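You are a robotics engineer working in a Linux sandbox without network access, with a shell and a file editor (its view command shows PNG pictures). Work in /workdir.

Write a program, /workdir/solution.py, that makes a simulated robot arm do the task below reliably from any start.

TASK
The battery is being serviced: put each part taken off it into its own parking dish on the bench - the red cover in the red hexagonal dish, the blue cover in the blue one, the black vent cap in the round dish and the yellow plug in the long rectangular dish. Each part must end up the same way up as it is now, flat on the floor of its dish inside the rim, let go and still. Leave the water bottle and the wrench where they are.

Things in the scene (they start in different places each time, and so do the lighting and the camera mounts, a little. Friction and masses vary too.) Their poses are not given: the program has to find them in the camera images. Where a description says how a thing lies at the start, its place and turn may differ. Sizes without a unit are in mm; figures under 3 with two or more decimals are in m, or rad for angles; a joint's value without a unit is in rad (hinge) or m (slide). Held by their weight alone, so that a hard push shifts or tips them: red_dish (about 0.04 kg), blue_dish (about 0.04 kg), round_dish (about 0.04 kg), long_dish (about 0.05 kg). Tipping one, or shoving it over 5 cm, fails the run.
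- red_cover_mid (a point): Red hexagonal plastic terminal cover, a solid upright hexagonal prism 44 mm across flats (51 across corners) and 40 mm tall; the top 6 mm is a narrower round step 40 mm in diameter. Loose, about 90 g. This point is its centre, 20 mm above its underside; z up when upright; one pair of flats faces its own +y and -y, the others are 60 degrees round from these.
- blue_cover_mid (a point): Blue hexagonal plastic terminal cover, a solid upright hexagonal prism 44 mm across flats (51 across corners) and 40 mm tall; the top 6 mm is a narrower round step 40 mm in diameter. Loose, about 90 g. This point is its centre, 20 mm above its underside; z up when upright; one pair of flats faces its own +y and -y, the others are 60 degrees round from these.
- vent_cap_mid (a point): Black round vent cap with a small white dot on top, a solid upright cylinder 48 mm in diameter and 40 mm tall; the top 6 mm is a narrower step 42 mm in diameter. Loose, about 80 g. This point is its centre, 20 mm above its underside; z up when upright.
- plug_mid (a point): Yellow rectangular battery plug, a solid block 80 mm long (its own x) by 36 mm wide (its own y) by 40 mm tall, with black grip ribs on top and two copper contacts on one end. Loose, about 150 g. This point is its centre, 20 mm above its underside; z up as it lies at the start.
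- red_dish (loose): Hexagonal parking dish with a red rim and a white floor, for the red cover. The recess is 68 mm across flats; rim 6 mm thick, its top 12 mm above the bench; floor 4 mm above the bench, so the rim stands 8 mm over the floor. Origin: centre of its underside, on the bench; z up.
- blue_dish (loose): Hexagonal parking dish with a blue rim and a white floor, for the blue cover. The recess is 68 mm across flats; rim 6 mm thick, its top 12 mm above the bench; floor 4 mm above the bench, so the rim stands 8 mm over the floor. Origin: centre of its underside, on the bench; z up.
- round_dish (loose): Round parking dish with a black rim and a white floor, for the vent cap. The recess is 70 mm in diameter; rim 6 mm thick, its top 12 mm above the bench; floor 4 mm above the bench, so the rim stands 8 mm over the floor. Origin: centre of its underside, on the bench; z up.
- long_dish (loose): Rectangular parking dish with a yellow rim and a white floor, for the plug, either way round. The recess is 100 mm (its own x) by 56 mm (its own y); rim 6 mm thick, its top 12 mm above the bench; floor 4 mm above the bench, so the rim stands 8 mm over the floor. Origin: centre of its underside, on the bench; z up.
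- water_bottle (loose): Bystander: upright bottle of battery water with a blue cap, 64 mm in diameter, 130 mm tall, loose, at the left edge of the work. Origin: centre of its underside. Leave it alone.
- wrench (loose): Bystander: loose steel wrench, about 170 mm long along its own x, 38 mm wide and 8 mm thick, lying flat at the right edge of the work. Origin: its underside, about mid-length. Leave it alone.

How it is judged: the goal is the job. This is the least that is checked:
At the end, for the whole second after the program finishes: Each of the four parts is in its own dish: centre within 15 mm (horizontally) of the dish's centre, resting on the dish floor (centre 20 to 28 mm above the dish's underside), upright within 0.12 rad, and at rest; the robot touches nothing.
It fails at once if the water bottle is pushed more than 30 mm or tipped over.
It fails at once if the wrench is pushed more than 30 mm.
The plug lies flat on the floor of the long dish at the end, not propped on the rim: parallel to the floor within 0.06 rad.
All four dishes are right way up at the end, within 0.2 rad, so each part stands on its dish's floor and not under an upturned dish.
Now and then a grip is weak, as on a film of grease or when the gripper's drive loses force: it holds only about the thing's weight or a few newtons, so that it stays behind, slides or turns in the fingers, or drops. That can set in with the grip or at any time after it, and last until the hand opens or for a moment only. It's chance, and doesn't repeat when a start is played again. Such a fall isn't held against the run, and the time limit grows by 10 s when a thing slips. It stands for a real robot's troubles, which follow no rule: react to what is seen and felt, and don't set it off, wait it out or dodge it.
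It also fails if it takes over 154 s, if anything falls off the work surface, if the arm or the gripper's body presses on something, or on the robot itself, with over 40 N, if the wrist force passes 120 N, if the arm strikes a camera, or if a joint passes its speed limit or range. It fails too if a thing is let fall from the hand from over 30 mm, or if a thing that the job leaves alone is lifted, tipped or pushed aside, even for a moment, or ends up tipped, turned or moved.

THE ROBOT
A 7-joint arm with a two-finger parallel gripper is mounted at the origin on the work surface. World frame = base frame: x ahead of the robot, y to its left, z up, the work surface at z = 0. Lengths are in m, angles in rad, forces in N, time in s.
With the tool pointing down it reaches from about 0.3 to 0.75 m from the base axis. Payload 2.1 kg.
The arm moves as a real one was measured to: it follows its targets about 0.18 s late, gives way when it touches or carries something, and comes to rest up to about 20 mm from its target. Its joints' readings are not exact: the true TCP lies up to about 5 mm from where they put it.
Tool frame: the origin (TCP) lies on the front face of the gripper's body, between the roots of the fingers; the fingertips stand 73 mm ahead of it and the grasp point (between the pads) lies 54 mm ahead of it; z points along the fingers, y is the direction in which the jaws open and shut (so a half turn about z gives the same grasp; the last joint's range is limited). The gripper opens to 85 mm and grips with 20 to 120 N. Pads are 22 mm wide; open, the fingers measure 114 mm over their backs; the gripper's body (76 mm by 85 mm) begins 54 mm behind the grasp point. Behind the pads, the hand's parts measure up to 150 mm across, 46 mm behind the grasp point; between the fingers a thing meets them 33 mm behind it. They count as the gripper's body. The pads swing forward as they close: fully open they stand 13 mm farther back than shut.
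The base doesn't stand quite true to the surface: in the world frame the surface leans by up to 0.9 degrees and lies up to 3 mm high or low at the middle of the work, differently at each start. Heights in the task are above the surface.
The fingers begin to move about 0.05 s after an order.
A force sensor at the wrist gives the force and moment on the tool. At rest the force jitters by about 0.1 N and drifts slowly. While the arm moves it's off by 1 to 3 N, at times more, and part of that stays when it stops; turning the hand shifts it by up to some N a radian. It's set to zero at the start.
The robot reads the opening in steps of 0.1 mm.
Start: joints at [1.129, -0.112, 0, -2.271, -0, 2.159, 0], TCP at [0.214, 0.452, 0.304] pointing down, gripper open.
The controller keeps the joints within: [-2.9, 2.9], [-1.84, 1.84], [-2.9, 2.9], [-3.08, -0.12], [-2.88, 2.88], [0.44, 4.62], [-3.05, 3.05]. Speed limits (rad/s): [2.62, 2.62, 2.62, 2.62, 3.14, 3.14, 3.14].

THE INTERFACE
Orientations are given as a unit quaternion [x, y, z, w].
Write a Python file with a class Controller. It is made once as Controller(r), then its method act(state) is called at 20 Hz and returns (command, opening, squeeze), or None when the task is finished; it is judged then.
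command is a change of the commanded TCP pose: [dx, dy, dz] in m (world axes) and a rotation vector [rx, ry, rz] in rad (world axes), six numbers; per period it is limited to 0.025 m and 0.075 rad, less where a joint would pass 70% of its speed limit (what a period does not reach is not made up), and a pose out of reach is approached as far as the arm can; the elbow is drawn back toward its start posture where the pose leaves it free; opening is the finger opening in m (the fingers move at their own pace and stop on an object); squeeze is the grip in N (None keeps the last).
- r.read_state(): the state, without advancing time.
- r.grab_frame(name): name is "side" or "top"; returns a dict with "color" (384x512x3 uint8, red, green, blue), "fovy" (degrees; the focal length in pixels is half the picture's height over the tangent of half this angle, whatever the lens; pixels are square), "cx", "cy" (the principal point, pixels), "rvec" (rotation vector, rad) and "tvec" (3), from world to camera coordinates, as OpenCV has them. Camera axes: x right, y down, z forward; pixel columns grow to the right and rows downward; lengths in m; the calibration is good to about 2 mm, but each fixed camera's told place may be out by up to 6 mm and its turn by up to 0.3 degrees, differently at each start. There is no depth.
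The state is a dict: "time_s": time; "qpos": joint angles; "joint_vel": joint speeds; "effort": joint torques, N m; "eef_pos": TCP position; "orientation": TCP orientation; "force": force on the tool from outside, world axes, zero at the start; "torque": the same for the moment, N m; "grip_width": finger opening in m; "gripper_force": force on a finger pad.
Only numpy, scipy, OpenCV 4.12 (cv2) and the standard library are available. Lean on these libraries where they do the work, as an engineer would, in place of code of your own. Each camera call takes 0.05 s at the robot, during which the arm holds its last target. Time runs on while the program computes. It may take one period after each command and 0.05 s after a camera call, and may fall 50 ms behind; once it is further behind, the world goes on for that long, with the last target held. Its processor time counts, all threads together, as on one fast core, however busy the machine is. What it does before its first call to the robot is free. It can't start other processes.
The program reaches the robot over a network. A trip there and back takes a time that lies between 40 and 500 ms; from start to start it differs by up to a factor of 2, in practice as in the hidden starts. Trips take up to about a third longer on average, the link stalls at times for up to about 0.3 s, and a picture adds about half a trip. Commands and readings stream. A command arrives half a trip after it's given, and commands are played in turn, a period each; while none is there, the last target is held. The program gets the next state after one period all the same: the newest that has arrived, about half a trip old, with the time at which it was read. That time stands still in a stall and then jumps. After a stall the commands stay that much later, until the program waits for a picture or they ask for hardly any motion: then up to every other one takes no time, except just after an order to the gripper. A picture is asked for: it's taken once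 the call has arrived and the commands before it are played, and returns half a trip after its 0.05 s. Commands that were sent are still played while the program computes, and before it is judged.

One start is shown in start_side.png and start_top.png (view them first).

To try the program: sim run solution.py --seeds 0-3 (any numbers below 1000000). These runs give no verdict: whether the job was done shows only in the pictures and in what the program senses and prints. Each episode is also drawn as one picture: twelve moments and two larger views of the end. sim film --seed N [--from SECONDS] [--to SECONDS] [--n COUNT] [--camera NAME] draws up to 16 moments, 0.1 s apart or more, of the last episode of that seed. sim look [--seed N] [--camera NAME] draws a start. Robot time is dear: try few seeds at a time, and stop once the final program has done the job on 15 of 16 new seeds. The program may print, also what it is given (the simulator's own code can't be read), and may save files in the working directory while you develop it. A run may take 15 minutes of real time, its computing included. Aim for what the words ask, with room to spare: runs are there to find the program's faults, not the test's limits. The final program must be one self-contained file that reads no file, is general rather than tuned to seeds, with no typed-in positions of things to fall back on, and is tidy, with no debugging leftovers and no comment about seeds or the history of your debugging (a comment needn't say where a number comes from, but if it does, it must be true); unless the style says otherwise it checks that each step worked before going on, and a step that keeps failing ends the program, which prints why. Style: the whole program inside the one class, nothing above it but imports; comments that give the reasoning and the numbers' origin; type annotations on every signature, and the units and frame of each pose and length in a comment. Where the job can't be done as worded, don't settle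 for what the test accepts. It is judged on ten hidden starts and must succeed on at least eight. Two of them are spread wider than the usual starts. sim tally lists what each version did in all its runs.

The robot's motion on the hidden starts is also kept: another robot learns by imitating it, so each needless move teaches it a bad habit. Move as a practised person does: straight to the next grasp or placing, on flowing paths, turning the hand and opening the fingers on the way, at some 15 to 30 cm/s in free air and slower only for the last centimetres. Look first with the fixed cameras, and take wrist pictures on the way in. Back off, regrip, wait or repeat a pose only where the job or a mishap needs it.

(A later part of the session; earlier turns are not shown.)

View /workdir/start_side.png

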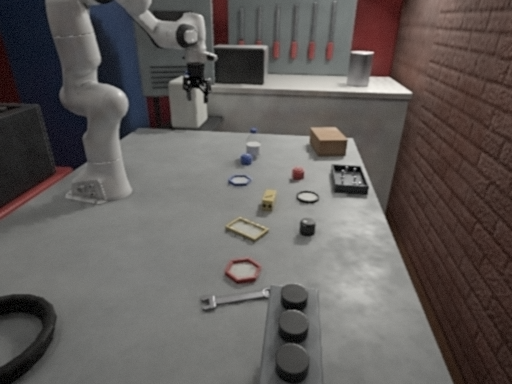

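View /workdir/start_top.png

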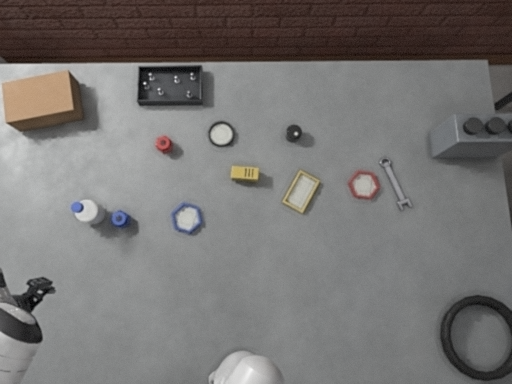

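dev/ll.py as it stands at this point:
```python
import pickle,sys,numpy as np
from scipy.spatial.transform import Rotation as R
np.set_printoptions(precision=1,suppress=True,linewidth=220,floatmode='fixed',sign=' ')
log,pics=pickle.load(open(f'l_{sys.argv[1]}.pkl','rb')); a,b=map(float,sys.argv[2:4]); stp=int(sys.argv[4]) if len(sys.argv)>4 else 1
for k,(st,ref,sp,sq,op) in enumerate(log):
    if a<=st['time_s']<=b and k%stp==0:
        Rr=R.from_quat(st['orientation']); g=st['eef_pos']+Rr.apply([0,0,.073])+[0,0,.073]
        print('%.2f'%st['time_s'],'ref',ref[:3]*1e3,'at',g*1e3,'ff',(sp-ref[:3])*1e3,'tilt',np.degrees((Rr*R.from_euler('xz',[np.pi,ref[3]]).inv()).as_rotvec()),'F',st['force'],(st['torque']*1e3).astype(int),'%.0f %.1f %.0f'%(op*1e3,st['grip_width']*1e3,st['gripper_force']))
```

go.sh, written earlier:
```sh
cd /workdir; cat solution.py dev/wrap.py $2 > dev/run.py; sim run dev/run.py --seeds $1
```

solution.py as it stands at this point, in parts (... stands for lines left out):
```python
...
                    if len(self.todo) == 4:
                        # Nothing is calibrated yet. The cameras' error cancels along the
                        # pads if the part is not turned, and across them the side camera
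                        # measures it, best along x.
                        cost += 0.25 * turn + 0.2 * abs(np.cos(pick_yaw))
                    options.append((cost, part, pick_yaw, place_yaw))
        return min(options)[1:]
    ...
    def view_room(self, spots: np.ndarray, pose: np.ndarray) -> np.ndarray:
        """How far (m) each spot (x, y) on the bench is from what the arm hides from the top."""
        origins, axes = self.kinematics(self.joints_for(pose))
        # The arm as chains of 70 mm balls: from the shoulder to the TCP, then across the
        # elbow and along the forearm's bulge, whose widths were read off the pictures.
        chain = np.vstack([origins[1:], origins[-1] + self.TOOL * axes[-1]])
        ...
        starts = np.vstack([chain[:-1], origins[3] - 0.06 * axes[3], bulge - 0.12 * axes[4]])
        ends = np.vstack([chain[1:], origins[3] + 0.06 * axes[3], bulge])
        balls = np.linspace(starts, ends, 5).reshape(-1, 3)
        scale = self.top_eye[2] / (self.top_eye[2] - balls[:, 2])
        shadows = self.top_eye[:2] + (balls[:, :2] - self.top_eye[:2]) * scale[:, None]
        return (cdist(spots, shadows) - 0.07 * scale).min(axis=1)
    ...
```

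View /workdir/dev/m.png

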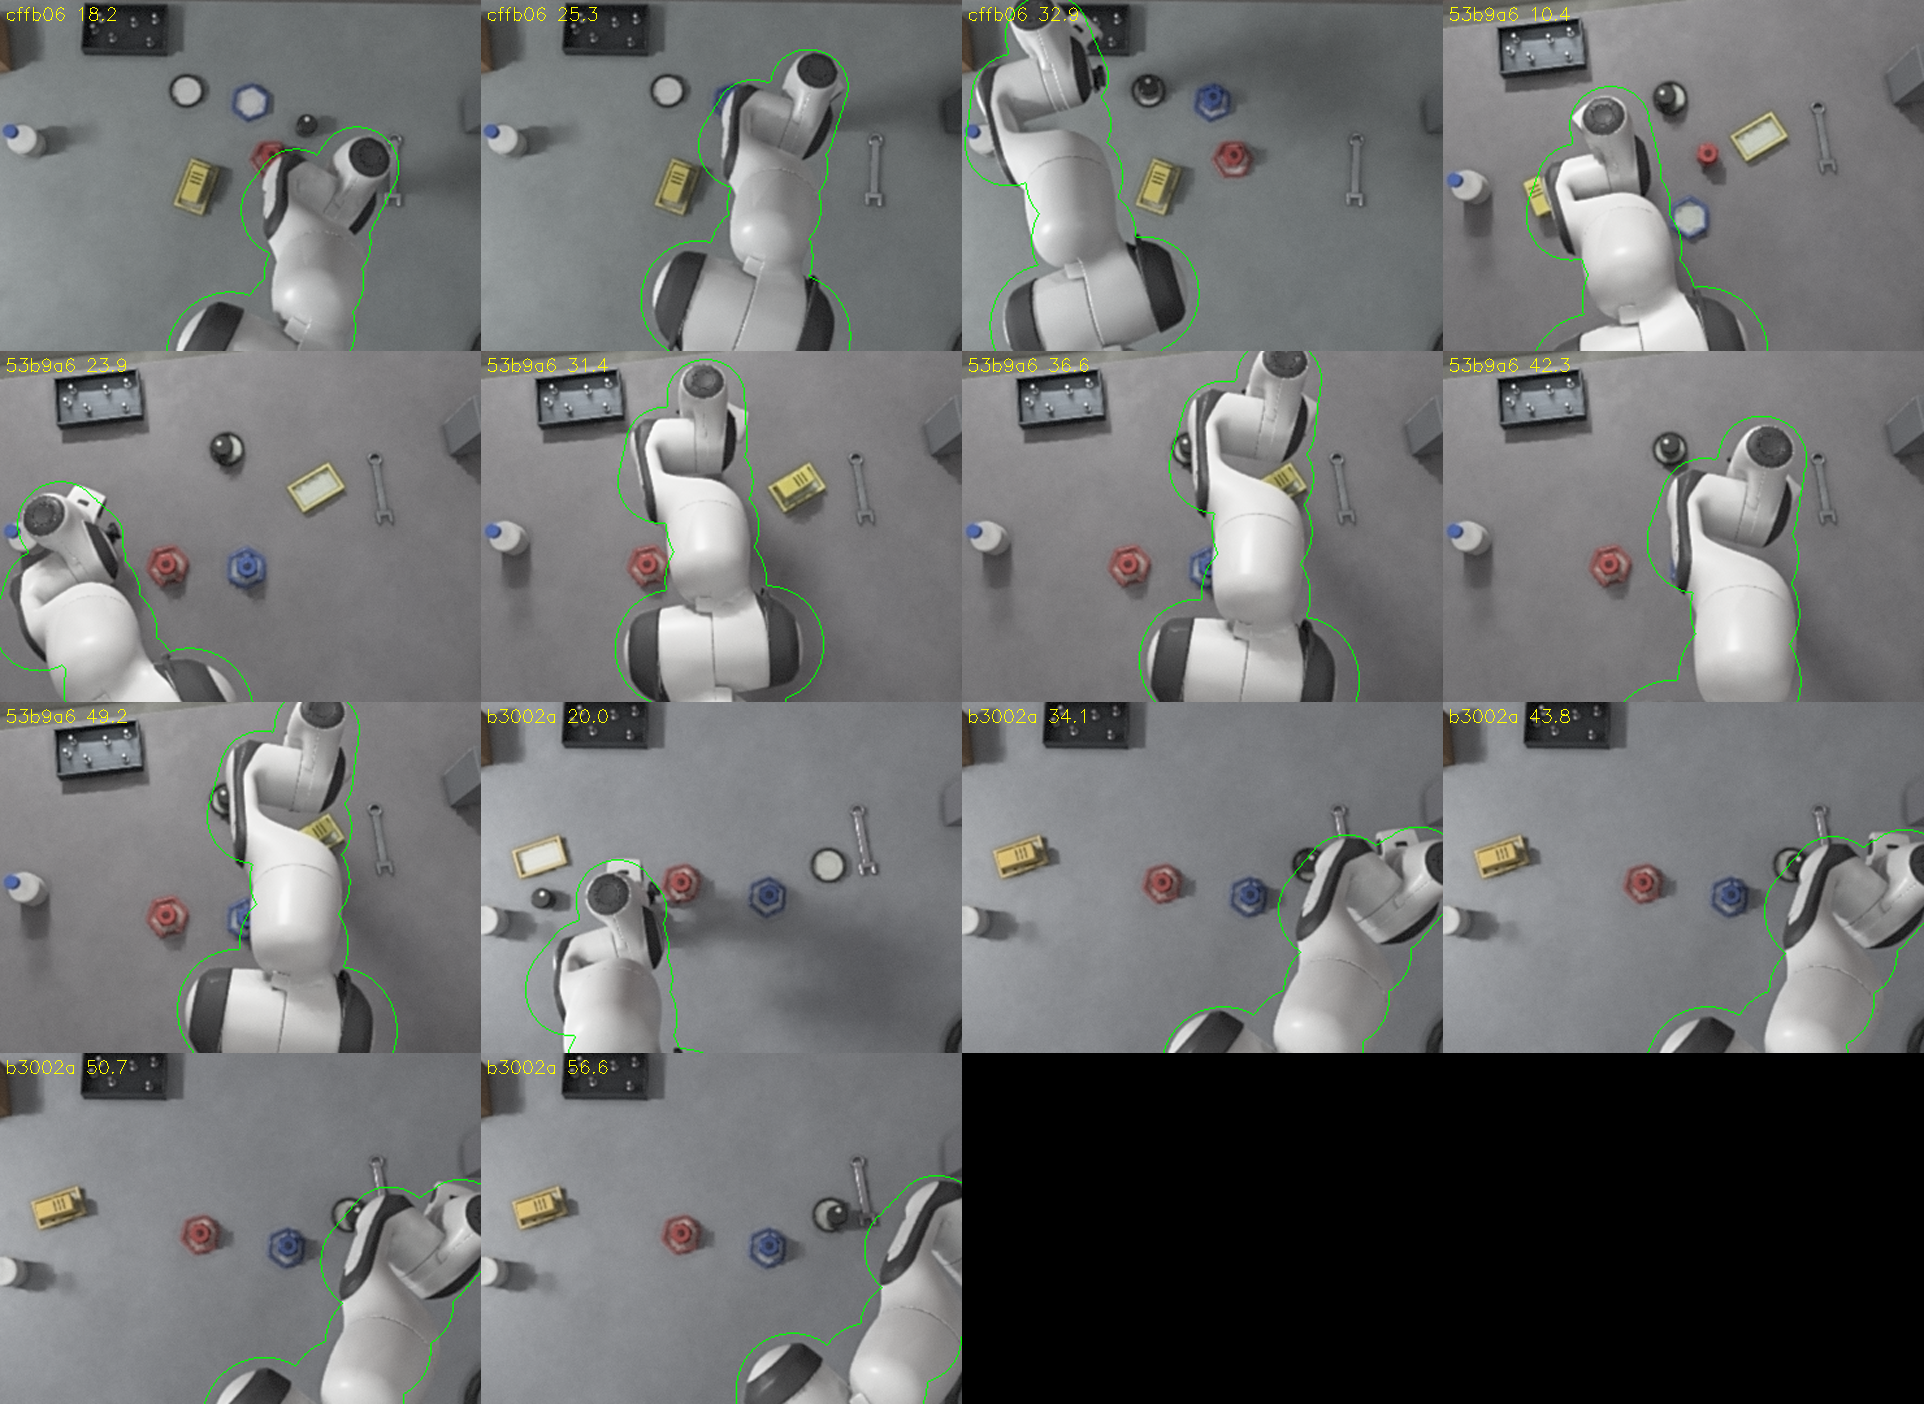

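```bash
cd /workdir; cat > dev/ed.py <<'E'
class Ed:
    def __init__(s,p='/workdir/solution.py'): s.p=p; s.s=open(p).read()
    def rep(s,a,b):
        assert s.s.count(a)==1,(s.s.count(a),a); s.s=s.s.replace(a,b)
    def between(s,a,b,new):
        i=s.s.index(a); j=s.s.index(b,i); s.s=s.s[:i]+new+s.s[j:]
    def save(s): open(s.p,'w').write(s.s)
E
cd dev; python3 - <<'E'
from ed import Ed
e=Ed()
e.between("        # The arm as chains of 70 mm","        scale = self.top_eye[2]",'''        # The arm as chains of 70 mm balls: from the shoulder to the TCP, across the elbow,
        # along the forearm's bulge and out along the tab on the last link. The sizes were
        # read off the pictures.
        chain = np.vstack([origins[1:], origins[-1] + self.TOOL * axes[-1]])
        bulge, flange = origins[5] - 0.07 * axes[5], origins[-1] + self.FLANGE * axes[-1]
        tab = self.pointing_down(pose[3] - np.pi / 4).apply([0.04, 0, 0])
        starts = np.vstack([chain[:-1], origins[3] - 0.06 * axes[3], bulge - 0.14 * axes[4], flange])
        ends = np.vstack([chain[1:], origins[3] + 0.06 * axes[3], bulge, flange + tab])
        balls = np.linspace(starts, ends, 7).reshape(-1, 3)
''')
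e.rep("""                        # measures it, best along x.
                        cost += 0.25 * turn + 0.2 * abs(np.cos(pick_yaw))""","""                        # measures it, best along x. Flat sides forgive more than the cap's.
                        cost += 0.25 * turn + 0.2 * abs(np.cos(pick_yaw)) + 0.2 * (part == self.CAP)""")
e.save()
E
sh go.sh 4-7
```

```text
seed 4: ran (35.37 s, 0.92 s of it while the program computed)
  peaks (forces smoothed over 0.04 s; joint_speed as a share of its limit): {'wrist_N': 9.46, 'joint_speed': 0.38}
  printed:
    6.0 grip red cover w 43.0 f 52 track [ 0.2  0.6 -0.5]
    6.0     side q 0.87 share 0.60 yaw 100 moved [-2.1  0.3  0.5]
    9.0   touch -1.0 track [0.9 1.6] w 43.0 f 53
    9.0   sigma 1.9
    12.2     seen [4, 0] True q 0.77 expected [0.9 1.7] off [1.6 1.1] yaw -13 gap 8.0
    12.9 grip vent cap w 46.4 f 51 track [ 0.7 -1.7 -0.7]
    15.3   touch -0.1 track [1.3 0.1] w 46.4 f 52
    15.3   sigma 1.7
    18.9 grip blue cover w 43.2 f 52 track [ 1.  -0.6  1.4]
    23.4   touch -3.9 track [ 0.4 -1. ] w 43.2 f 52
    23.4   sigma 2.0
    26.6     seen [6, 2] True q 0.67 expected [1.3 0.2] off [1.5 1.4] yaw 0 gap 8.6
    27.2 grip plug w 35.2 f 52 track [0.6 1.9 0.2]
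    30.6   touch 2.3 track [3.3 1.3] w 35.2 f 52
    30.6   sigma 1.7
    33.4     seen [5, 1] True q 0.73 expected [ 0.6 -1.7] off [ 0.3 -4.5] yaw -0 gap 7.6
    33.4     seen [7, 3] True q 0.78 expected [3.5 1.5] off [0.4 3.4] yaw -0 gap 7.0
    Done: all four parts were seen in their dishes.
    log e5ae52
seed 5: ran (32.62 s, 0.9 s of it while the program computed)
  peaks (forces smoothed over 0.04 s; joint_speed as a share of its limit): {'wrist_N': 7.65, 'joint_speed': 0.34}
  printed:
    4.9 grip plug w 35.2 f 51 track [-1.6 -0.2 -1.2]
    4.9     side q 0.77 share 0.70 yaw 81 moved [-1.6  0.3  0.2]
    7.8   touch 1.2 track [-0.3  1.2] w 35.2 f 51
    7.8   sigma 1.9
    11.2 grip blue cover w 43.6 f 50 track [0.2 1.2 2. ]
    13.8   touch -1.7 track [1.8 0.9] w 43.6 f 50
    13.8   sigma 1.7
    16.6     seen [7, 3] True q 0.79 expected [-0.4  1.3] off [-0.6  3.6] yaw -0 gap 6.3
    17.2 grip red cover w 42.9 f 53 track [ 0.6 -0.6  0.7]
    21.8   touch -1.7 track [ 1.3 -0.5] w 42.9 f 53
    21.8   sigma 2.3
    24.5     seen [5, 1] True q 0.75 expected [1.8 1.3] off [3.5 1.3] yaw 8 gap 7.1
    25.1 grip vent cap w 46.2 f 51 track [0.2 0.7 1. ]
    28.4   touch -0.6 track [ 1.  -1.2] w 46.2 f 52
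    28.4   sigma 1.7
    30.8     seen [4, 0] True q 0.79 expected [ 1.5 -0.8] off [ 0.8 -2.5] yaw 1 gap 9.1
    30.8     seen [6, 2] True q 0.53 expected [ 0.9 -1.2] off [ 0.2 -2.4] yaw 0 gap 8.3
    Done: all four parts were seen in their dishes.
    log 75a7d1
seed 6: ran (35.18 s, 0.99 s of it while the program computed)
  peaks (forces smoothed over 0.04 s; joint_speed as a share of its limit): {'wrist_N': 7.49, 'joint_speed': 0.35}
  printed:
    5.2 grip vent cap w 47.3 f 21 track [-0.3  0.5 -0.3]
    5.2     side q 0.68 share 0.64 yaw 80 moved [-2.5  0.8  0.6]
    8.8   touch -3.7 track [0.7 0.2] w 47.4 f 20
    8.8   sigma 1.7
    12.8 grip blue cover w 43.3 f 51 track [0.5 1.4 1.5]
    15.8   touch -2.7 track [ 1.5 -0.9] w 43.3 f 51
    15.8   sigma 1.7
    19.0     seen [6, 2] True q 0.53 expected [ 0.8 -0.3] off [ 1.5 -0.9] yaw -0 gap 8.9
    19.9 grip red cover w 42.9 f 53 track [ 0.8 -1.6  0.6]
    23.1   touch -0.8 track [3.3 0.6] w 42.9 f 53
    23.1   sigma 1.8
    26.8     seen [5, 1] True q 0.73 expected [ 1.8 -1.4] off [0.2 2.3] yaw 0 gap 9.7
    27.6 grip plug w 35.2 f 51 track [-0.9 -1.5  0.1]
    30.6   touch 2.6 track [ 0.6 -1.4] w 35.2 f 52
    30.6   sigma 1.7
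    33.1     seen [4, 0] True q 0.75 expected [2.4 0.7] off [-2.4  3.7] yaw 0 gap 7.5
    33.1     seen [7, 3] True q 0.76 expected [6.1 2.2] off [2.7 2.5] yaw 0 gap 6.2
    Done: all four parts were seen in their dishes.
    log dca818
seed 7: ran (39.28 s, 0.96 s of it while the program computed)
  peaks (forces smoothed over 0.04 s; joint_speed as a share of its limit): {'wrist_N': 9.78, 'joint_speed': 0.32}
  printed:
    5.1 grip vent cap w 47.3 f 21 track [-2.2 -1.2 -1.4]
    5.1     side q 0.78 share 0.62 yaw 80 moved [-3.2  0.8  1. ]
    8.3   touch -1.5 track [-0.  -0.1] w 47.3 f 22
    8.3   sigma 2.0
    11.0     seen [6, 2] True q 0.56 expected [ 0.  -0.5] off [-0.9 -3.1] yaw -0 gap 7.4
    11.7 grip plug w 35.2 f 52 track [ 1.2 -0.6 -0.1]
    14.6   touch 3.2 track [-1.9  0.7] w 35.2 f 52
    14.6   sigma 1.7
    18.8 grip red cover w 43.0 f 52 track [0.9 1.3 1. ]
    18.8     side q 0.80 share 0.62 yaw 127 moved [-0.2  0.7  0.4]
    21.4   touch -0.6 track [0.  1.2] w 43.0 f 52
    21.4   sigma 1.7
    24.5     seen [7, 3] True q 0.78 expected [-2.1  0.7] off [-4.5  0.6] yaw 2 gap 5.7
    The plug is not well inside its dish.
    25.1 grip blue cover w 43.7 f 51 track [1.1 0.7 0.8]
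    28.0   touch -0.7 track [1.5 0.4] w 43.7 f 51
    28.0   sigma 1.8
    32.5     seen [4, 0] True q 0.78 expected [-0.5  0.6] off [1.3 0.6] yaw 12 gap 8.4
    32.5     seen [5, 1] True q 0.78 expected [2.5 0.4] off [3.2 1.9] yaw 2 gap 7.9
    33.3 grip plug w 35.2 f 52 track [ 0.6 -0.8 -0.9]
    35.1   touch 1.2 track [-0.4 -0.3] w 35.2 f 53
    35.1   sigma 1.8
    37.5     seen [7, 3] True q 0.78 expected [-0.3 -0.3] off [ 0.3 -1.3] yaw -1 gap 8.7
    Done: all four parts were seen in their dishes.
    log 83a89b
seed 4 drawn, picture: /workdir/pics/film_21_4.png
seed 5 drawn, picture: /workdir/pics/film_21_5.png
seed 6 drawn, picture: /workdir/pics/film_21_6.png
seed 7 drawn, picture: /workdir/pics/film_21_7.png
4 run
```

View /workdir/pics/film_21_4.png

```bash
cd /workdir/dev; python3 ll.py 83a89b 10.2 15.4 | cut -c1-170;echo; python3 ll.py dca818 4 9.5 2| cut -c1-170
```

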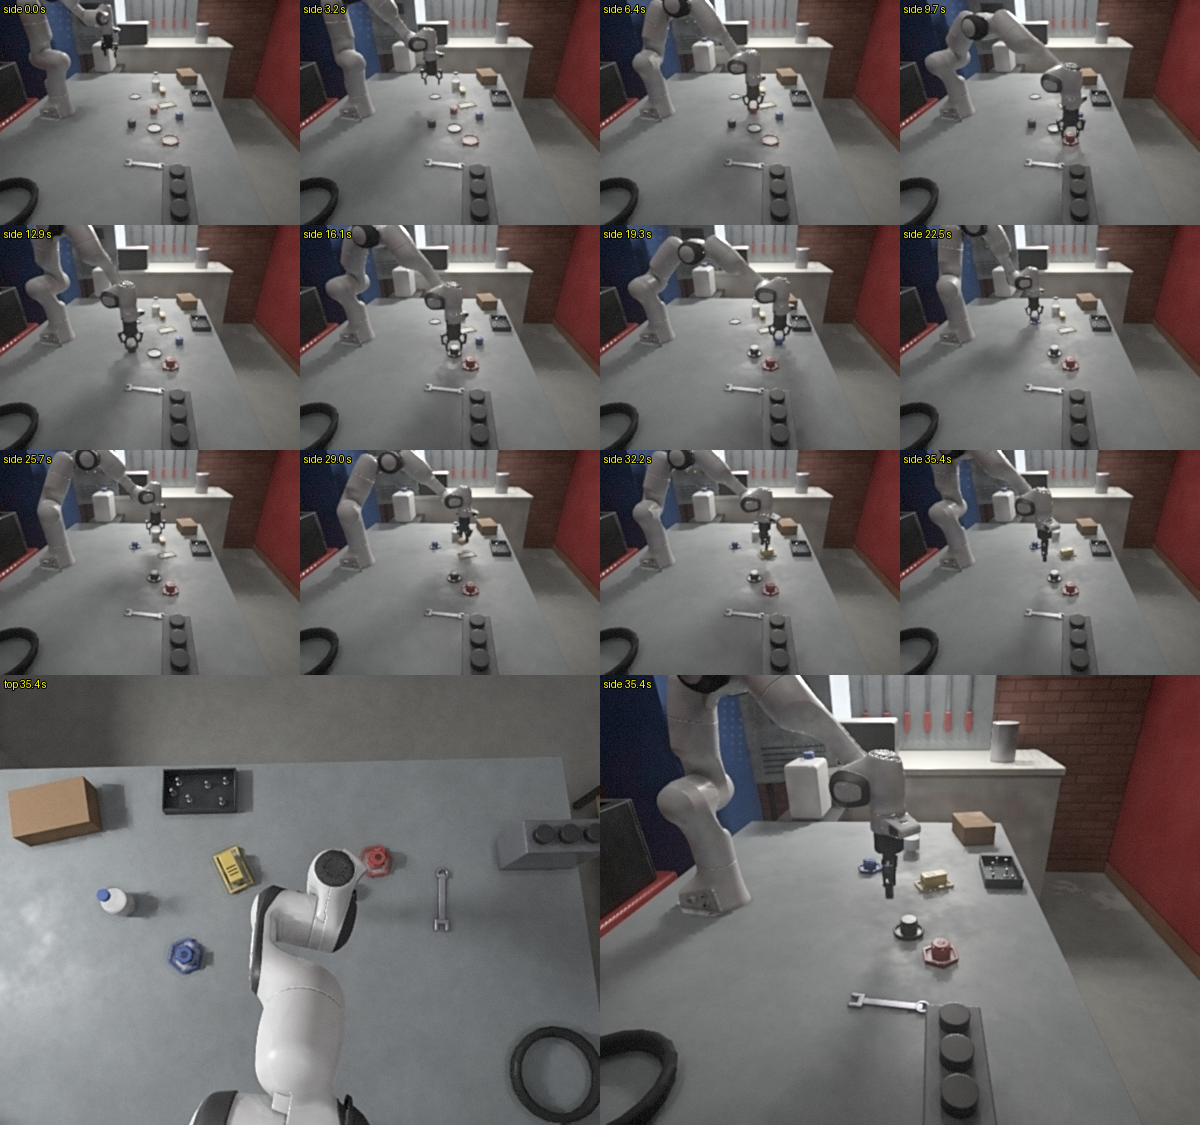

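```text
10.24 ref [ 501.6  109.9  115.9] at [ 492.3   82.7  141.0] ff [ 6.8 -1.8 -8.2] tilt [ 0.2  0.1 -0.2] F [ 0.0  1.5 -0.1] [31 -5 -3] 68 68.0 0
10.28 ref [ 501.6  110.0  111.9] at [ 494.3   88.3  139.0] ff [ 6.3 -1.3 -7.7] tilt [ 0.2  0.1 -0.4] F [-0.1  1.6  0.3] [34 -2 -2] 68 68.0 0
10.34 ref [ 501.6  110.0  108.0] at [ 496.9   95.2  135.9] ff [ 6.3 -0.8 -7.2] tilt [ 0.2  0.1 -0.6] F [-1.0  0.8 -0.8] [33 -7  2] 68 68.0 0
10.38 ref [ 501.6  110.0  104.4] at [ 498.5   99.2  133.4] ff [ 6.6 -0.5 -6.8] tilt [ 0.2  0.2 -0.7] F [-0.9  0.2  0.8] [ 42   6   8] 68 68.0 0
10.44 ref [ 501.6  110.0  101.1] at [ 500.3  103.4  129.6] ff [ 6.8 -0.1 -6.2] tilt [ 0.3  0.1 -0.7] F [ 0.2  0.4  0.3] [ 49 -12   0] 68 68.0 0
10.48 ref [ 501.6  110.0   98.1] at [ 501.2  105.5  126.6] ff [ 7.4  0.4 -5.5] tilt [ 0.3  0.1 -0.7] F [ 0.2  0.2  0.3] [ 41 -14   4] 68 68.0 0
10.54 ref [ 501.6  110.0   95.5] at [ 501.9  107.2  122.0] ff [ 7.3  0.4 -4.9] tilt [ 0.3  0.1 -0.6] F [-0.2 -0.0  1.6] [ 20 -20  -4] 68 68.0 0
10.59 ref [ 501.6  110.0   93.5] at [ 502.0  107.8  117.8] ff [ 8.0  0.5 -4.2] tilt [ 0.3  0.1 -0.5] F [ 0.4  0.6  1.1] [ 0 -7  6] 68 68.0 0
10.64 ref [ 501.6  110.0   91.9] at [ 502.0  107.9  113.7] ff [ 8.2  0.6 -3.5] tilt [ 0.3  0.0 -0.4] F [-0.9  0.4  1.6] [-20  11   5] 68 68.0 0
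10.69 ref [ 501.6  110.0   90.8] at [ 502.1  108.0  109.7] ff [ 8.0  0.7 -2.6] tilt [ 0.2 -0.0 -0.3] F [-1.3  0.8  0.7] [-5 16  4] 68 68.0 0
10.74 ref [ 501.6  110.0   90.1] at [ 502.1  107.9  105.9] ff [ 7.2  0.8 -1.3] tilt [ 0.2 -0.1 -0.2] F [-0.8  0.5  0.3] [-17  20   1] 68 68.0 0
10.79 ref [ 501.6  110.0   89.7] at [ 502.0  107.8  102.3] ff [ 6.1  0.8  0.3] tilt [ 0.1 -0.1 -0.1] F [-0.6  0.2  0.3] [-11   8   4] 68 68.0 0
10.83 ref [ 501.6  110.0   89.6] at [ 501.9  107.8   99.6] ff [ 5.2  0.9  1.4] tilt [ 0.1 -0.1 -0.0] F [-0.2  0.6  1.2] [-7  9 -4] 68 68.0 0
10.88 ref [ 501.6  110.0   89.6] at [ 501.8  108.0   96.6] ff [ 4.9  1.0  1.6] tilt [ 0.1 -0.2  0.1] F [-0.7  0.6  0.2] [-9 18 -6] 68 68.0 0
10.94 ref [ 501.6  110.0   89.6] at [ 501.6  108.2   93.5] ff [ 5.2  1.2  1.1] tilt [ 0.1 -0.2  0.1] F [ 0.2  0.1 -0.4] [-10  20   0] 68 68.0 0
10.99 ref [ 501.6  110.0   89.6] at [ 501.5  108.4   91.4] ff [ 5.7  1.4  0.5] tilt [ 0.1 -0.2  0.1] F [ 0.8  0.7 -0.3] [-14  19   6] 0 68.0 0
11.03 ref [ 501.6  110.0   89.6] at [ 501.3  108.6   90.0] ff [ 6.0  1.5  0.1] tilt [ 0.0 -0.2  0.1] F [ 0.6  0.5 -0.2] [-3 19  1] 0 68.0 0
11.37 ref [ 501.6  110.0   89.6] at [ 501.8  109.2   88.8] ff [ 2.8  0.4  4.6] tilt [ 0.0 -0.2  0.0] F [-0.1  0.1 -0.3] [-25  14   6] 0 54.9 0
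11.37 ref [ 501.6  110.0   89.6] at [ 501.8  109.2   88.8] ff [ 2.8  0.4  4.6] tilt [ 0.0 -0.2  0.0] F [-0.1  0.1 -0.3] [-25  14   6] 0 54.9 0
11.37 ref [ 501.6  110.0   89.6] at [ 501.8  109.2   88.8] ff [ 2.8  0.4  4.7] tilt [ 0.0 -0.2  0.0] F [-0.1  0.1 -0.3] [-25  14   6] 0 54.9 0
11.37 ref [ 501.6  110.0   89.6] at [ 501.8  109.2   88.8] ff [ 2.8  0.4  4.7] tilt [ 0.0 -0.2  0.0] F [-0.1  0.1 -0.3] [-25  14   6] 0 54.9 0
11.64 ref [ 501.6  110.0   89.6] at [ 502.7  109.4   89.5] ff [-0.1 -0.3  4.7] tilt [ 0.1 -0.2 -0.0] F [ 0.2  0.3 -1.1] [-8 15 -4] 0 35.2 52
11.71 ref [ 501.6  110.0   89.6] at [ 502.7  109.4   89.4] ff [-0.6 -0.4  5.1] tilt [ 0.1 -0.2 -0.0] F [-0.2  0.0 -0.4] [-9 26  0] 0 35.2 52
11.74 ref [ 501.6  110.0   89.6] at [ 502.7  109.4   89.4] ff [-0.7 -0.4  5.6] tilt [ 0.1 -0.2 -0.0] F [-0.3 -0.2 -0.3] [-34  21  -2] 0 35.2 52
11.79 ref [ 501.6  110.0   89.8] at [ 502.7  109.4   89.4] ff [-1.3 -0.5  7.4] tilt [ 0.1 -0.2 -0.0] F [ 0.2 -0.3  0.6] [-40  43   2] 0 35.2 52
11.86 ref [ 501.6  110.0   90.4] at [ 502.7  109.4   89.4] ff [-2.3 -0.7 10.3] tilt [ 0.1 -0.2 -0.0] F [-0.1 -0.0  0.6] [-42  30   0] 0 35.2 52
11.90 ref [ 501.6  110.0   91.6] at [ 502.7  109.4   89.4] ff [-3.2 -0.9 12.9] tilt [ 0.1 -0.2 -0.0] F [-0.2  0.2  0.8] [-41  44   3] 0 35.2 52
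11.93 ref [ 501.6  110.0   93.5] at [ 502.7  109.4   89.4] ff [-3.7 -1.0 14.6] tilt [ 0.1 -0.2 -0.0] F [ 0.2 -0.1  0.6] [-41  41  -2] 0 35.2 52
11.93 ref [ 501.5  110.0   96.3] at [ 502.7  109.4   89.4] ff [-4.7 -0.8 15.6] tilt [ 0.1 -0.2 -0.0] F [ 0.2 -0.1  0.6] [-41  41  -2] 0 35.2 52
12.04 ref [ 501.3  110.3   99.7] at [ 502.7  109.4   89.4] ff [-6.5 -0.3 16.0] tilt [ 0.1 -0.2 -0.1] F [-0.2 -0.0  0.5] [-39  44  -4] 0 35.2 52
12.07 ref [ 500.7  111.1  103.8] at [ 502.7  109.4   89.4] ff [-8.8  0.8 15.8] tilt [ 0.1 -0.2 -0.4] F [-0.1 -0.0  0.7] [-30  47  -4] 0 35.2 52
12.15 ref [ 499.5  112.7  108.2] at [ 502.8  109.4   89.4] ff [-10.9   2.5  15.1] tilt [ 0.1 -0.2 -0.8] F [ 0.3 -0.2 -0.6] [-21 -29   0] 0 35.2 52
12.20 ref [ 497.6  115.4  112.6] at [ 502.8  109.4   89.4] ff [-12.8   4.2  14.0] tilt [ 0.1 -0.2 -1.6] F [ 0.3  0.0 -1.1] [-12 -52   5] 0 35.2 52
12.22 ref [ 494.8  119.1  116.7] at [ 502.8  109.4   89.5] ff [-14.2   5.4  12.9] tilt [ 0.1 -0.2 -2.7] F [ 0.2  0.0 -1.6] [-18 -15  -1] 0 35.2 52
12.30 ref [ 491.3  123.9  120.5] at [ 502.4  109.3   90.0] ff [-15.0   5.5  11.9] tilt [ 0.0 -0.1 -4.2] F [ 0.2  0.1 -1.9] [-30   8   0] 0 35.2 52
12.33 ref [ 487.2  129.4  123.8] at [ 502.3  109.3   90.7] ff [-14.7   4.5  11.1] tilt [ 0.0 -0.1 -6.1] F [ 0.3  0.3 -2.1] [-18  20   1] 0 35.2 52
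12.41 ref [ 483.0  135.2  126.5] at [ 502.2  109.3   93.6] ff [-13.5   2.5  10.4] tilt [ 0.0 -0.0 -8.3] F [-0.4 -0.0 -2.4] [-23   2   9] 0 35.2 52
12.45 ref [ 478.9  140.7  128.7] at [ 502.0  109.5   96.0] ff [-11.6  -0.1   9.7] tilt [  0.0   0.0 -10.7] F [-0.4 -0.6 -1.3] [-49 -20   4] 0 35.2 52
12.50 ref [ 475.3  145.6  130.3] at [ 501.4  110.3   99.4] ff [-9.5 -3.4  9.2] tilt [  0.0   0.0 -13.2] F [-0.9 -0.4 -1.8] [-67 -30   6] 0 35.2 52
12.54 ref [ 472.4  149.6  131.5] at [ 500.4  111.6  102.7] ff [-7.8 -6.4  8.8] tilt [  0.0   0.1 -15.8] F [ 0.1 -0.8 -2.6] [-71 -50 -12] 0 35.2 52
12.60 ref [ 470.1  152.6  132.3] at [ 498.0  114.4  107.5] ff [-7.0 -7.6  8.5] tilt [  0.0   0.1 -18.0] F [ 1.0 -1.3 -3.3] [-95 -58  -4] 0 35.2 52
12.66 ref [ 468.4  154.9  132.7] at [ 494.5  118.5  112.3] ff [-6.2 -7.5  8.2] tilt [ -0.0   0.2 -20.0] F [ 0.2  1.1 -2.5] [-82 -46  -9] 0 35.2 52
12.71 ref [ 467.1  156.7  132.9] at [ 490.8  123.1  116.3] ff [-5.4 -6.9  7.9] tilt [ -0.1   0.3 -21.9] F [-1.1  0.3 -1.0] [-58 -27  -4] 0 35.2 52
12.75 ref [ 466.0  158.2  133.0] at [ 487.4  127.6  119.4] ff [-4.8 -5.9  7.6] tilt [ -0.1   0.3 -23.9] F [ 0.4 -0.1 -1.3] [-24 -13  -5] 0 35.2 52
12.80 ref [ 465.0  159.6  133.0] at [ 483.3  133.2  122.8] ff [-4.5 -5.1  7.5] tilt [ -0.1   0.3 -25.4] F [-0.1 -0.1 -0.9] [-3 13  6] 0 35.2 52
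12.84 ref [ 464.0  160.9  133.0] at [ 480.1  137.7  125.3] ff [-4.3 -4.7  7.4] tilt [  0.0   0.2 -26.9] F [-0.9  2.1 -0.6] [ 35  24   2] 0 35.2 52
12.91 ref [ 463.1  162.2  133.0] at [ 475.4  143.9  128.5] ff [-3.4 -4.5  6.6] tilt [  0.1   0.1 -27.1] F [-1.6  3.1 -0.0] [73 41 -2] 0 35.2 52
12.96 ref [ 462.1  163.6  133.0] at [ 472.3  147.1  130.3] ff [-2.2 -4.1  5.3] tilt [  0.2   0.1 -27.8] F [-1.7  2.1 -0.3] [60 63 -5] 0 35.2 52
13.00 ref [ 461.1  164.9  133.0] at [ 470.2  148.9  131.4] ff [-1.3 -3.8  4.2] tilt [  0.3   0.1 -28.8] F [-0.2  1.2 -1.3] [ 19  38   0] 0 35.2 52
13.05 ref [ 460.1  166.3  133.0] at [ 468.0  150.4  132.3] ff [-1.3 -3.4  3.6] tilt [  0.3   0.1 -29.2] F [-1.1  0.4 -1.8] [-21  41  -4] 0 35.2 52
13.10 ref [ 458.9  167.9  132.9] at [ 466.3  151.6  132.9] ff [-2.3 -2.7  3.6] tilt [  0.3   0.1 -29.3] F [-0.5  0.2 -0.6] [-50  38   0] 0 35.2 52
13.15 ref [ 457.4  169.9  132.8] at [ 465.0  152.9  133.1] ff [-4.0 -1.5  3.8] tilt [  0.3   0.1 -29.1] F [-1.4  0.8 -1.5] [-50  27   2] 0 35.2 52
13.19 ref [ 455.5  172.5  132.6] at [ 464.1  154.2  133.0] ff [-6.1  0.9  4.4] tilt [  0.3   0.1 -29.0] F [-0.5  0.0 -2.3] [-64  12  -8] 0 35.2 52
13.26 ref [ 453.0  175.9  132.3] at [ 462.8  156.5  132.8] ff [-8.0  3.4  5.0] tilt [  0.2   0.2 -26.8] F [-0.1  1.1 -2.2] [-54  20  -4] 0 35.2 52
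13.31 ref [ 449.9  180.1  131.8] at [ 461.9  158.3  132.6] ff [-9.1  4.5  5.5] tilt [  0.2   0.2 -25.2] F [ 0.3 -0.8 -2.3] [-47  17   0] 0 35.2 52
13.35 ref [ 446.2  185.1  131.1] at [ 461.3  159.9  132.6] ff [-9.5  4.7  5.7] tilt [  0.2   0.2 -23.6] F [ 0.2 -0.6 -1.1] [-37  13 -13] 0 35.2 52
13.41 ref [ 442.1  190.6  130.3] at [ 460.6  161.9  132.6] ff [-9.6  5.5  5.2] tilt [  0.2   0.1 -20.6] F [-1.1  0.2 -2.0] [-46  -1  -4] 0 35.2 52
13.45 ref [ 438.1  196.1  129.2] at [ 460.0  163.4  132.6] ff [-8.0  4.0  3.8] tilt [  0.2   0.1 -18.3] F [ 0.2  0.3 -1.4] [-52  -4  -7] 0 35.2 52
13.51 ref [ 434.3  201.2  127.8] at [ 459.0  165.5  132.5] ff [-5.2  2.3  0.6] tilt [  0.2   0.1 -14.8] F [-1.1  0.0 -1.6] [-74 -30  -2] 0 35.2 52
13.55 ref [ 431.1  205.6  126.0] at [ 457.8  167.1  132.2] ff [-1.9  0.9 -3.4] tilt [  0.1   0.2 -12.4] F [-1.0 -0.8 -2.5] [-83 -54  -6] 0 35.2 52
13.61 ref [ 428.6  208.9  124.0] at [ 455.3  169.9  131.4] ff [ 0.8 -0.2 -6.3] tilt [ 0.0  0.3 -9.2] F [-0.5  0.6 -2.7] [-87 -52  -7] 0 35.2 52
13.66 ref [ 426.9  211.2  121.7] at [ 452.5  173.1  130.5] ff [ 2.6 -0.7 -7.6] tilt [-0.1  0.4 -6.8] F [-1.7 -1.2 -2.8] [-99 -51 -12] 0 35.2 52
13.68 ref [ 425.9  212.6  119.1] at [ 450.9  174.9  130.0] ff [ 4.1 -0.7 -7.6] tilt [-0.1  0.4 -5.7] F [-1.4 -1.2 -2.0] [-97 -41  -3] 0 35.2 52
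13.76 ref [ 425.4  213.3  116.4] at [ 445.5  181.8  128.7] ff [ 5.4 -0.3 -7.2] tilt [-0.2  0.5 -3.3] F [-0.2 -1.2 -1.9] [-76 -40  -9] 0 35.2 52
13.81 ref [ 425.2  213.5  113.8] at [ 441.5  187.1  127.8] ff [ 6.3  0.1 -6.6] tilt [-0.3  0.5 -2.3] F [-0.5 -0.2 -1.0] [-40 -32 -10] 0 35.2 52
13.83 ref [ 425.2  213.6  111.2] at [ 439.5  189.9  127.3] ff [ 6.5  0.6 -6.1] tilt [-0.4  0.5 -1.9] F [-1.7  0.2 -1.2] [-22 -12  -7] 0 35.2 52
13.90 ref [ 425.2  213.6  108.8] at [ 434.2  197.0  125.8] ff [ 6.1  1.2 -5.6] tilt [-0.4  0.5 -1.2] F [-2.6  1.1 -2.7] [15 21 -7] 0 35.2 52
13.94 ref [ 425.2  213.6  106.7] at [ 431.3  200.8  124.7] ff [ 6.1  1.7 -5.3] tilt [-0.5  0.5 -0.9] F [-2.1  1.5 -1.8] [ 38  19 -10] 0 35.2 52
14.01 ref [ 425.2  213.6  104.8] at [ 427.5  205.5  122.7] ff [ 6.5  2.2 -5.0] tilt [-0.5  0.4 -0.6] F [-2.6  1.1 -2.2] [41 41 -9] 0 35.2 52
14.03 ref [ 425.2  213.6  103.0] at [ 426.9  206.4  122.1] ff [ 6.2  2.3 -5.0] tilt [-0.5  0.4 -0.6] F [-2.6  1.3 -1.8] [ 27  30   0] 0 35.2 52
14.11 ref [ 425.2  213.6  101.4] at [ 424.8  209.9  118.1] ff [ 5.3  2.2 -5.1] tilt [-0.4  0.4 -0.4] F [-1.4  1.2 -1.6] [ 27 -10  -6] 0 35.2 52
14.12 ref [ 425.2  213.6   99.9] at [ 424.6  210.4  117.2] ff [ 5.2  2.1 -5.2] tilt [-0.4  0.4 -0.4] F [-2.4  1.6 -1.4] [ 4 15 -4] 0 35.2 52
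14.19 ref [ 425.2  213.6   98.4] at [ 424.0  211.7  113.2] ff [ 5.3  2.1 -5.3] tilt [-0.3  0.4 -0.2] F [-1.9  0.4 -0.4] [ 2 15 -6] 0 35.2 52
14.25 ref [ 425.2  213.6   97.0] at [ 423.7  212.2  109.7] ff [ 5.7  2.2 -5.2] tilt [-0.2  0.5 -0.2] F [-2.0  0.2 -1.3] [-34  -2   0] 0 35.2 52
14.30 ref [ 425.2  213.6   95.6] at [ 423.6  212.5  106.8] ff [ 6.1  2.4 -4.9] tilt [-0.2  0.5 -0.2] F [-2.2  0.4 -1.9] [-35 -14  -5] 0 35.2 52
14.34 ref [ 425.2  213.6   94.4] at [ 423.4  212.7  104.5] ff [ 6.4  2.6 -4.5] tilt [-0.1  0.5 -0.2] F [-1.5  0.2 -1.8] [-46 -11  -5] 0 35.2 52
14.40 ref [ 425.2  213.6   93.4] at [ 423.1  213.0  101.7] ff [ 6.8  2.8 -3.9] tilt [-0.0  0.5 -0.2] F [-0.9  1.0 -1.6] [-53 -11  -4] 0 35.2 52
14.46 ref [ 425.2  213.6   92.6] at [ 422.8  213.3   99.2] ff [ 7.0  2.9 -3.2] tilt [-0.0  0.5 -0.1] F [-1.6  0.2 -2.1] [-56 -24  -7] 0 35.2 52
14.51 ref [ 425.2  213.6   92.0] at [ 422.6  213.5   97.4] ff [ 7.1  2.9 -2.4] tilt [ 0.0  0.5 -0.1] F [-1.7  0.6 -1.7] [-50 -16  -9] 0 35.2 52
14.55 ref [ 425.2  213.6   92.0] at [ 422.6  213.8   96.3] ff [ 6.4  2.1  2.3] tilt [ 0.1  0.5 -0.1] F [-6.3 -1.3 13.3] [-977  825  -93] 0 35.2 54
14.60 ref [ 425.2  213.6   92.0] at [ 423.3  214.2   96.6] ff [ 4.8  1.2  1.2] tilt [ 0.1  0.4 -0.1] F [-2.0  1.1  0.7] [-82  44 -22] 51 35.2 52
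14.65 ref [ 425.2  213.6   92.0] at [ 423.6  214.4   96.5] ff [ 4.8  0.9  1.5] tilt [ 0.1  0.3 -0.1] F [-3.9  0.2  3.5] [-238  348  -46] 51 35.2 52
14.71 ref [ 425.2  213.6   92.0] at [ 423.7  214.4   96.5] ff [ 4.8  0.5  1.7] tilt [ 0.0  0.2  0.0] F [-3.4 -0.1  2.8] [-176  276  -27] 51 35.2 52
14.76 ref [ 425.2  213.6   92.0] at [ 423.9  214.5   96.4] ff [ 4.7  0.3  2.0] tilt [ 0.0  0.1  0.1] F [-3.4  0.3  3.7] [-245  353  -44] 51 35.2 52
14.78 ref [ 425.2  213.6   92.0] at [ 424.0  214.5   96.3] ff [ 4.6  0.3  2.1] tilt [-0.0  0.1  0.1] F [-3.7  0.2  4.1] [-251  343  -34] 51 35.2 52
14.82 ref [ 425.2  213.6   92.0] at [ 424.2  214.6   96.3] ff [ 4.2  0.2  2.4] tilt [-0.0  0.1  0.1] F [-3.4  0.1  3.9] [-218  337  -34] 51 35.2 52
14.91 ref [ 425.2  213.6   92.0] at [ 424.5  214.7   96.3] ff [ 3.8  0.1  2.9] tilt [-0.1 -0.0  0.2] F [-3.0  0.1  3.9] [-179  296  -28] 51 35.2 52
14.95 ref [ 425.2  213.6   92.0] at [ 424.6  214.6   96.2] ff [ 3.7  0.1  2.9] tilt [-0.1 -0.0  0.2] F [-1.5  0.5 -0.1] [-41  17  -2] 51 39.9 0
15.00 ref [ 425.2  213.6   92.0] at [ 424.6  214.3   95.9] ff [ 3.9  0.4  2.7] tilt [-0.1 -0.0  0.2] F [-1.7  0.5 -0.1] [-51  13  -1] 51 47.1 0
15.06 ref [ 425.2  213.6   92.1] at [ 424.6  213.8   95.6] ff [ 4.0  0.6  3.1] tilt [-0.2 -0.0  0.1] F [-1.5  0.5 -0.0] [-45   2  -3] 51 51.1 0
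15.11 ref [ 425.2  213.6   92.3] at [ 424.6  213.4   95.4] ff [ 3.2  0.3  5.5] tilt [-0.2  0.0  0.1] F [-1.6  0.3  0.3] [-39   4 -11] 51 51.2 0
15.16 ref [ 425.2  213.6   92.9] at [ 424.6  213.1   95.2] ff [ 1.6 -0.6  9.7] tilt [-0.2  0.0  0.1] F [-1.3  0.7 -0.0] [-41   1  -8] 51 51.2 0
15.18 ref [ 425.2  213.6   94.1] at [ 424.7  213.0   95.2] ff [ 0.3 -1.4 13.1] tilt [-0.2  0.0  0.0] F [-1.6  0.6 -0.2] [-54   9 -11] 51 51.2 0
15.22 ref [ 425.2  213.6   96.0] at [ 424.7  213.0   95.2] ff [-0.4 -1.7 15.0] tilt [-0.2  0.0  0.0] F [-1.2  0.4 -0.2] [-57   0  -6] 51 51.2 0
15.31 ref [ 425.2  213.6   98.8] at [ 424.7  212.9   95.2] ff [-0.9 -2.0 16.1] tilt [-0.2  0.0  0.0] F [-1.4  0.6 -0.1] [-51  -7  -9] 51 51.2 0
15.35 ref [ 425.2  213.6  102.4] at [ 424.7  212.9   95.2] ff [-1.5 -2.3 16.9] tilt [-0.2  0.0  0.0] F [-1.5  0.4 -0.3] [-36   5   4] 51 51.2 0

4.07 ref [ 513.6  338.5   88.1] at [ 512.9  338.6   97.1] ff [ 3.8  2.3 -0.0] tilt [-0.1 -0.1  0.1] F [-1.5 -0.2  0.0] [-34  27 -20] 80 80.0 0
4.17 ref [ 513.6  338.5   88.0] at [ 513.4  338.8   91.2] ff [ 1.8  0.8  0.9] tilt [-0.0 -0.1  0.1] F [-0.6  0.8 -0.2] [-15  23 -25] 80 80.0 0
4.26 ref [ 513.6  338.5   88.0] at [ 513.4  338.6   87.7] ff [ 2.3  1.0  1.2] tilt [ 0.0 -0.1  0.0] F [-1.0  0.2  0.1] [-29  31 -16] 0 80.0 0
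4.37 ref [ 513.6  338.5   88.0] at [ 512.7  338.3   85.2] ff [ 0.1 -0.8  5.9] tilt [ 0.0  0.0  0.0] F [-0.6  0.6 -0.5] [-35  29  -1] 0 80.0 0
4.47 ref [ 513.6  338.5   88.0] at [ 512.5  338.5   85.0] ff [ 0.1 -1.1  6.2] tilt [ 0.1  0.1 -0.0] F [-0.6 -0.0  0.2] [-11  13 -23] 0 80.0 0
4.56 ref [ 513.6  338.5   88.0] at [ 512.4  338.6   84.9] ff [ 0.2 -1.1  6.4] tilt [ 0.1  0.1 -0.0] F [-0.8 -0.0 -0.0] [-20  25 -19] 0 75.5 0
5.06 ref [ 513.6  338.5   88.0] at [ 513.3  339.0   87.8] ff [ 2.1  0.9  1.8] tilt [ 0.1 -0.1  0.2] F [-0.9  0.4 -0.5] [  0  32 -30] 0 47.3 23
5.18 ref [ 513.6  338.5   88.1] at [ 513.3  339.0   87.7] ff [ 1.9  0.8  2.4] tilt [ 0.1 -0.1  0.2] F [-1.2  0.2 -0.9] [-22  44 -22] 0 47.3 21
5.27 ref [ 513.6  338.5   88.9] at [ 513.3  339.0   87.7] ff [-0.1 -0.4  7.6] tilt [ 0.1 -0.1  0.2] F [-1.3 -0.2 -0.8] [-25  41 -25] 0 47.3 21
5.40 ref [ 513.6  338.5   92.0] at [ 513.3  339.0   87.7] ff [-2.4 -2.1 13.0] tilt [ 0.1 -0.1  0.2] F [-1.1  0.3 -0.6] [-22  39 -24] 0 47.3 21
5.50 ref [ 513.4  338.0   98.2] at [ 513.1  339.2   87.7] ff [-5.9 -6.5 14.5] tilt [ 0.1 -0.0  0.2] F [-0.8  0.3 -0.5] [-23  39 -28] 0 47.3 21
5.60 ref [ 512.5  335.2  106.5] at [ 512.9  339.4   87.6] ff [ -7.4 -12.9  13.1] tilt [ 0.2  0.0  0.2] F [-1.3 -0.0 -0.8] [-29  30 -25] 0 47.3 21
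5.70 ref [ 510.0  327.5  114.8] at [ 512.9  339.5   87.6] ff [ -8.0 -18.2  10.5] tilt [ 0.2  0.0  0.1] F [-1.1  0.3 -0.8] [-30  25 -21] 0 47.3 21
5.80 ref [ 505.7  314.3  121.5] at [ 513.0  339.5   89.3] ff [ -7.3 -19.3   8.4] tilt [ 0.3  0.1  0.0] F [-1.6 -0.1 -1.3] [-31  50 -24] 0 47.3 21
5.88 ref [ 500.0  296.6  126.6] at [ 513.2  339.2   93.4] ff [ -8.6 -19.1   8.1] tilt [ 0.2  0.1  0.0] F [-0.1  0.6 -1.6] [-2  6  5] 0 47.3 21
5.99 ref [ 493.4  276.4  130.0] at [ 512.8  336.6  101.1] ff [ -9.5 -17.1   7.3] tilt [ 0.0 -0.0  0.2] F [-0.9  2.2 -0.7] [52 15 -8] 0 47.3 21
6.08 ref [ 486.8  255.8  131.6] at [ 511.6  330.4  108.2] ff [ -9.7 -15.5   6.2] tilt [-0.1 -0.0  0.1] F [-1.5  0.4  1.9] [50 28 -7] 0 47.3 21
6.20 ref [ 480.3  236.1  131.3] at [ 509.1  316.5  116.2] ff [ -9.3 -13.8   6.0] tilt [-0.1  0.1 -0.0] F [-1.9  1.8  0.5] [37  0 -7] 0 47.3 21
6.30 ref [ 474.5  218.1  129.9] at [ 505.0  300.1  121.8] ff [ -8.6 -12.1   6.3] tilt [-0.0  0.2 -0.1] F [-0.7  0.7 -0.2] [ 29  -6 -10] 0 47.3 21
6.39 ref [ 469.5  202.7  127.7] at [ 500.0  283.0  125.9] ff [-7.9 -9.6  6.0] tilt [ 0.1  0.4 -0.1] F [-1.0  1.3  0.1] [ 5 21 -7] 0 47.3 21
6.50 ref [ 465.8  191.3  124.5] at [ 492.7  261.8  129.1] ff [-7.0 -6.2  5.1] tilt [ 0.2  0.5 -0.1] F [-1.1  0.8 -0.7] [-23   3 -15] 0 47.3 21
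6.60 ref [ 463.7  184.9  120.1] at [ 485.2  242.7  130.1] ff [-2.8 -1.7 -1.9] tilt [ 0.2  0.6 -0.0] F [-0.9 -1.8 -1.2] [-45  14   0] 0 47.3 21
6.71 ref [ 463.0  182.5  114.9] at [ 477.4  223.5  129.6] ff [ 1.2  1.3 -7.9] tilt [ 0.3  0.6  0.0] F [-1.1  0.8 -0.7] [-76  30  -6] 0 47.3 21
6.80 ref [ 462.9  182.2  109.7] at [ 471.5  209.6  128.3] ff [ 3.0  1.9 -6.9] tilt [ 0.4  0.5  0.1] F [-0.2  0.1  0.8] [-76  28 -12] 0 47.3 21
6.90 ref [ 462.9  182.2  105.2] at [ 466.0  197.3  126.1] ff [ 5.4  2.0 -5.9] tilt [ 0.4  0.5  0.1] F [-1.2 -1.7 -0.2] [-107   38  -19] 0 47.3 21
6.96 ref [ 462.9  182.2  101.5] at [ 463.4  192.1  124.3] ff [ 7.3  2.5 -5.6] tilt [ 0.4  0.4  0.2] F [-1.2 -0.4  1.1] [-104   54   -8] 0 47.3 21
7.10 ref [ 462.9  182.2   98.4] at [ 460.2  185.9  116.8] ff [ 8.8  2.1 -5.8] tilt [ 0.3  0.3  0.0] F [-1.8  0.1  0.1] [-90  51 -22] 0 47.3 21
7.18 ref [ 462.9  182.2   95.5] at [ 460.0  185.2  111.3] ff [ 8.9  1.4 -5.8] tilt [ 0.3  0.2  0.0] F [-0.0  0.2 -0.6] [-31  13 -17] 0 47.3 21
7.29 ref [ 462.9  182.2   92.9] at [ 460.0  184.4  104.3] ff [ 9.7  1.0 -5.1] tilt [ 0.2  0.2  0.0] F [-0.6  0.3  0.1] [-28  18  -2] 0 47.3 21
7.39 ref [ 462.9  182.2   91.2] at [ 459.8  183.8   99.1] ff [10.0  0.7 -4.1] tilt [ 0.1  0.2  0.0] F [-1.0  0.7 -0.2] [-35  36 -13] 0 47.3 21
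7.49 ref [ 462.9  182.2   90.3] at [ 460.1  183.6   95.4] ff [ 8.6  0.2 -2.5] tilt [-0.0  0.2  0.0] F [-0.5 -0.2 -1.0] [-26  32 -18] 0 47.3 21
7.60 ref [ 462.9  182.2   90.0] at [ 461.3  183.2   92.5] ff [ 4.2 -1.0  0.3] tilt [-0.1  0.2 -0.1] F [-1.0 -0.1 -0.8] [-11  21 -15] 0 47.3 21
7.69 ref [ 462.9  182.2   90.0] at [ 462.2  182.5   90.3] ff [ 0.9 -1.7  2.2] tilt [-0.1  0.2 -0.1] F [-0.6  0.7 -0.5] [-22  16  -8] 0 47.3 21
7.79 ref [ 462.9  182.2   90.0] at [ 462.9  182.1   88.5] ff [-1.2 -2.3  3.7] tilt [-0.1  0.2 -0.2] F [-1.3  0.1  2.0] [ -8 222 -16] 0 47.4 20
7.90 ref [ 462.9  182.2   90.0] at [ 463.3  182.2   88.4] ff [-1.9 -2.9  4.6] tilt [-0.0  0.2 -0.3] F [-1.0  0.2  0.4] [-53  48 -15] 0 47.4 20
8.00 ref [ 462.9  182.2   90.0] at [ 463.3  182.3   88.4] ff [-1.9 -2.9  4.6] tilt [ 0.0  0.2 -0.3] F [-1.0 -0.0  0.9] [-88  69 -14] 0 47.4 20
8.10 ref [ 462.9  182.2   89.0] at [ 463.4  182.4   88.4] ff [ 1.3 -1.5 -1.5] tilt [ 0.1  0.2 -0.4] F [-1.2 -0.1  0.7] [-101   42  -14] 0 47.4 20
8.18 ref [ 462.9  182.2   88.0] at [ 463.4  182.6   88.4] ff [ 1.2 -1.5 -1.5] tilt [ 0.2  0.2 -0.4] F [-0.9  0.0  0.4] [-84  23 -16] 0 47.4 20
8.30 ref [ 462.9  182.2   87.0] at [ 463.4  182.7   88.4] ff [ 1.4 -1.4 -1.6] tilt [ 0.2  0.2 -0.3] F [-1.0  0.4 -0.1] [ 35  39 -15] 0 47.4 20
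8.39 ref [ 462.9  182.2   86.0] at [ 463.3  182.5   88.4] ff [ 1.6 -0.9 -1.8] tilt [ 0.0  0.1 -0.0] F [-1.0  0.4  0.1] [ 41  46 -24] 0 47.4 20
8.50 ref [ 462.9  182.2   85.0] at [ 463.4  182.4   88.3] ff [ 1.6 -0.3 -1.8] tilt [-0.0  0.1  0.2] F [-1.6  0.8  1.2] [ 49 207 -12] 0 47.4 20
8.59 ref [ 462.9  182.2   85.0] at [ 463.5  182.4   88.3] ff [-1.8 -1.1  4.0] tilt [-0.0  0.0  0.2] F [-1.5  0.5  1.8] [ 55 221 -17] 0 47.4 20
8.70 ref [ 462.9  182.2   85.0] at [ 463.6  182.3   88.3] ff [-1.7 -0.8  3.9] tilt [-0.1 -0.0  0.3] F [-1.4  0.7  2.2] [ 54 239 -19] 0 47.4 20
8.80 ref [ 462.9  182.2   85.0] at [ 463.6  182.4   88.3] ff [-1.6 -0.8  3.9] tilt [-0.0 -0.1  0.3] F [-1.5  0.5  2.1] [-37 220 -18] 63 47.4 20
8.88 ref [ 462.9  182.2   85.0] at [ 463.6  182.4   88.2] ff [-1.6 -0.8  3.8] tilt [-0.0 -0.1  0.3] F [-1.5  0.3  2.3] [-81 192  -8] 63 47.4 20
9.01 ref [ 462.9  182.2   85.0] at [ 463.6  182.4   88.2] ff [-1.5 -1.1  3.8] tilt [ 0.0 -0.0  0.2] F [-0.7  0.3  2.3] [-61  95  -1] 63 47.4 20
9.10 ref [ 462.9  182.2   85.0] at [ 463.5  182.4   88.1] ff [-1.1 -1.3  3.6] tilt [ 0.1 -0.0  0.2] F [-0.7  0.4  0.3] [ -9  24 -15] 63 50.8 0
9.19 ref [ 462.9  182.2   85.1] at [ 462.8  182.3   87.7] ff [ 1.4 -0.7  2.0] tilt [ 0.1  0.1  0.1] F [-1.0  0.0  0.3] [-16  27 -22] 63 62.9 0
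9.30 ref [ 462.9  182.2   85.9] at [ 462.3  182.3   87.5] ff [ 0.4 -1.2  7.5] tilt [ 0.1  0.1  0.0] F [-0.8 -0.2  0.1] [-33  25 -22] 63 63.4 0
9.40 ref [ 462.9  182.2   89.0] at [ 462.2  182.4   87.4] ff [-2.7 -2.5 13.8] tilt [ 0.1  0.1 -0.0] F [-0.6 -0.4 -0.0] [-35  31 -23] 63 63.4 0
9.50 ref [ 462.9  182.2   95.3] at [ 462.2  182.4   87.4] ff [-3.9 -3.2 15.8] tilt [ 0.1  0.1 -0.1] F [-0.5 -0.6  0.1] [-26  29 -27] 63 63.4 0
```

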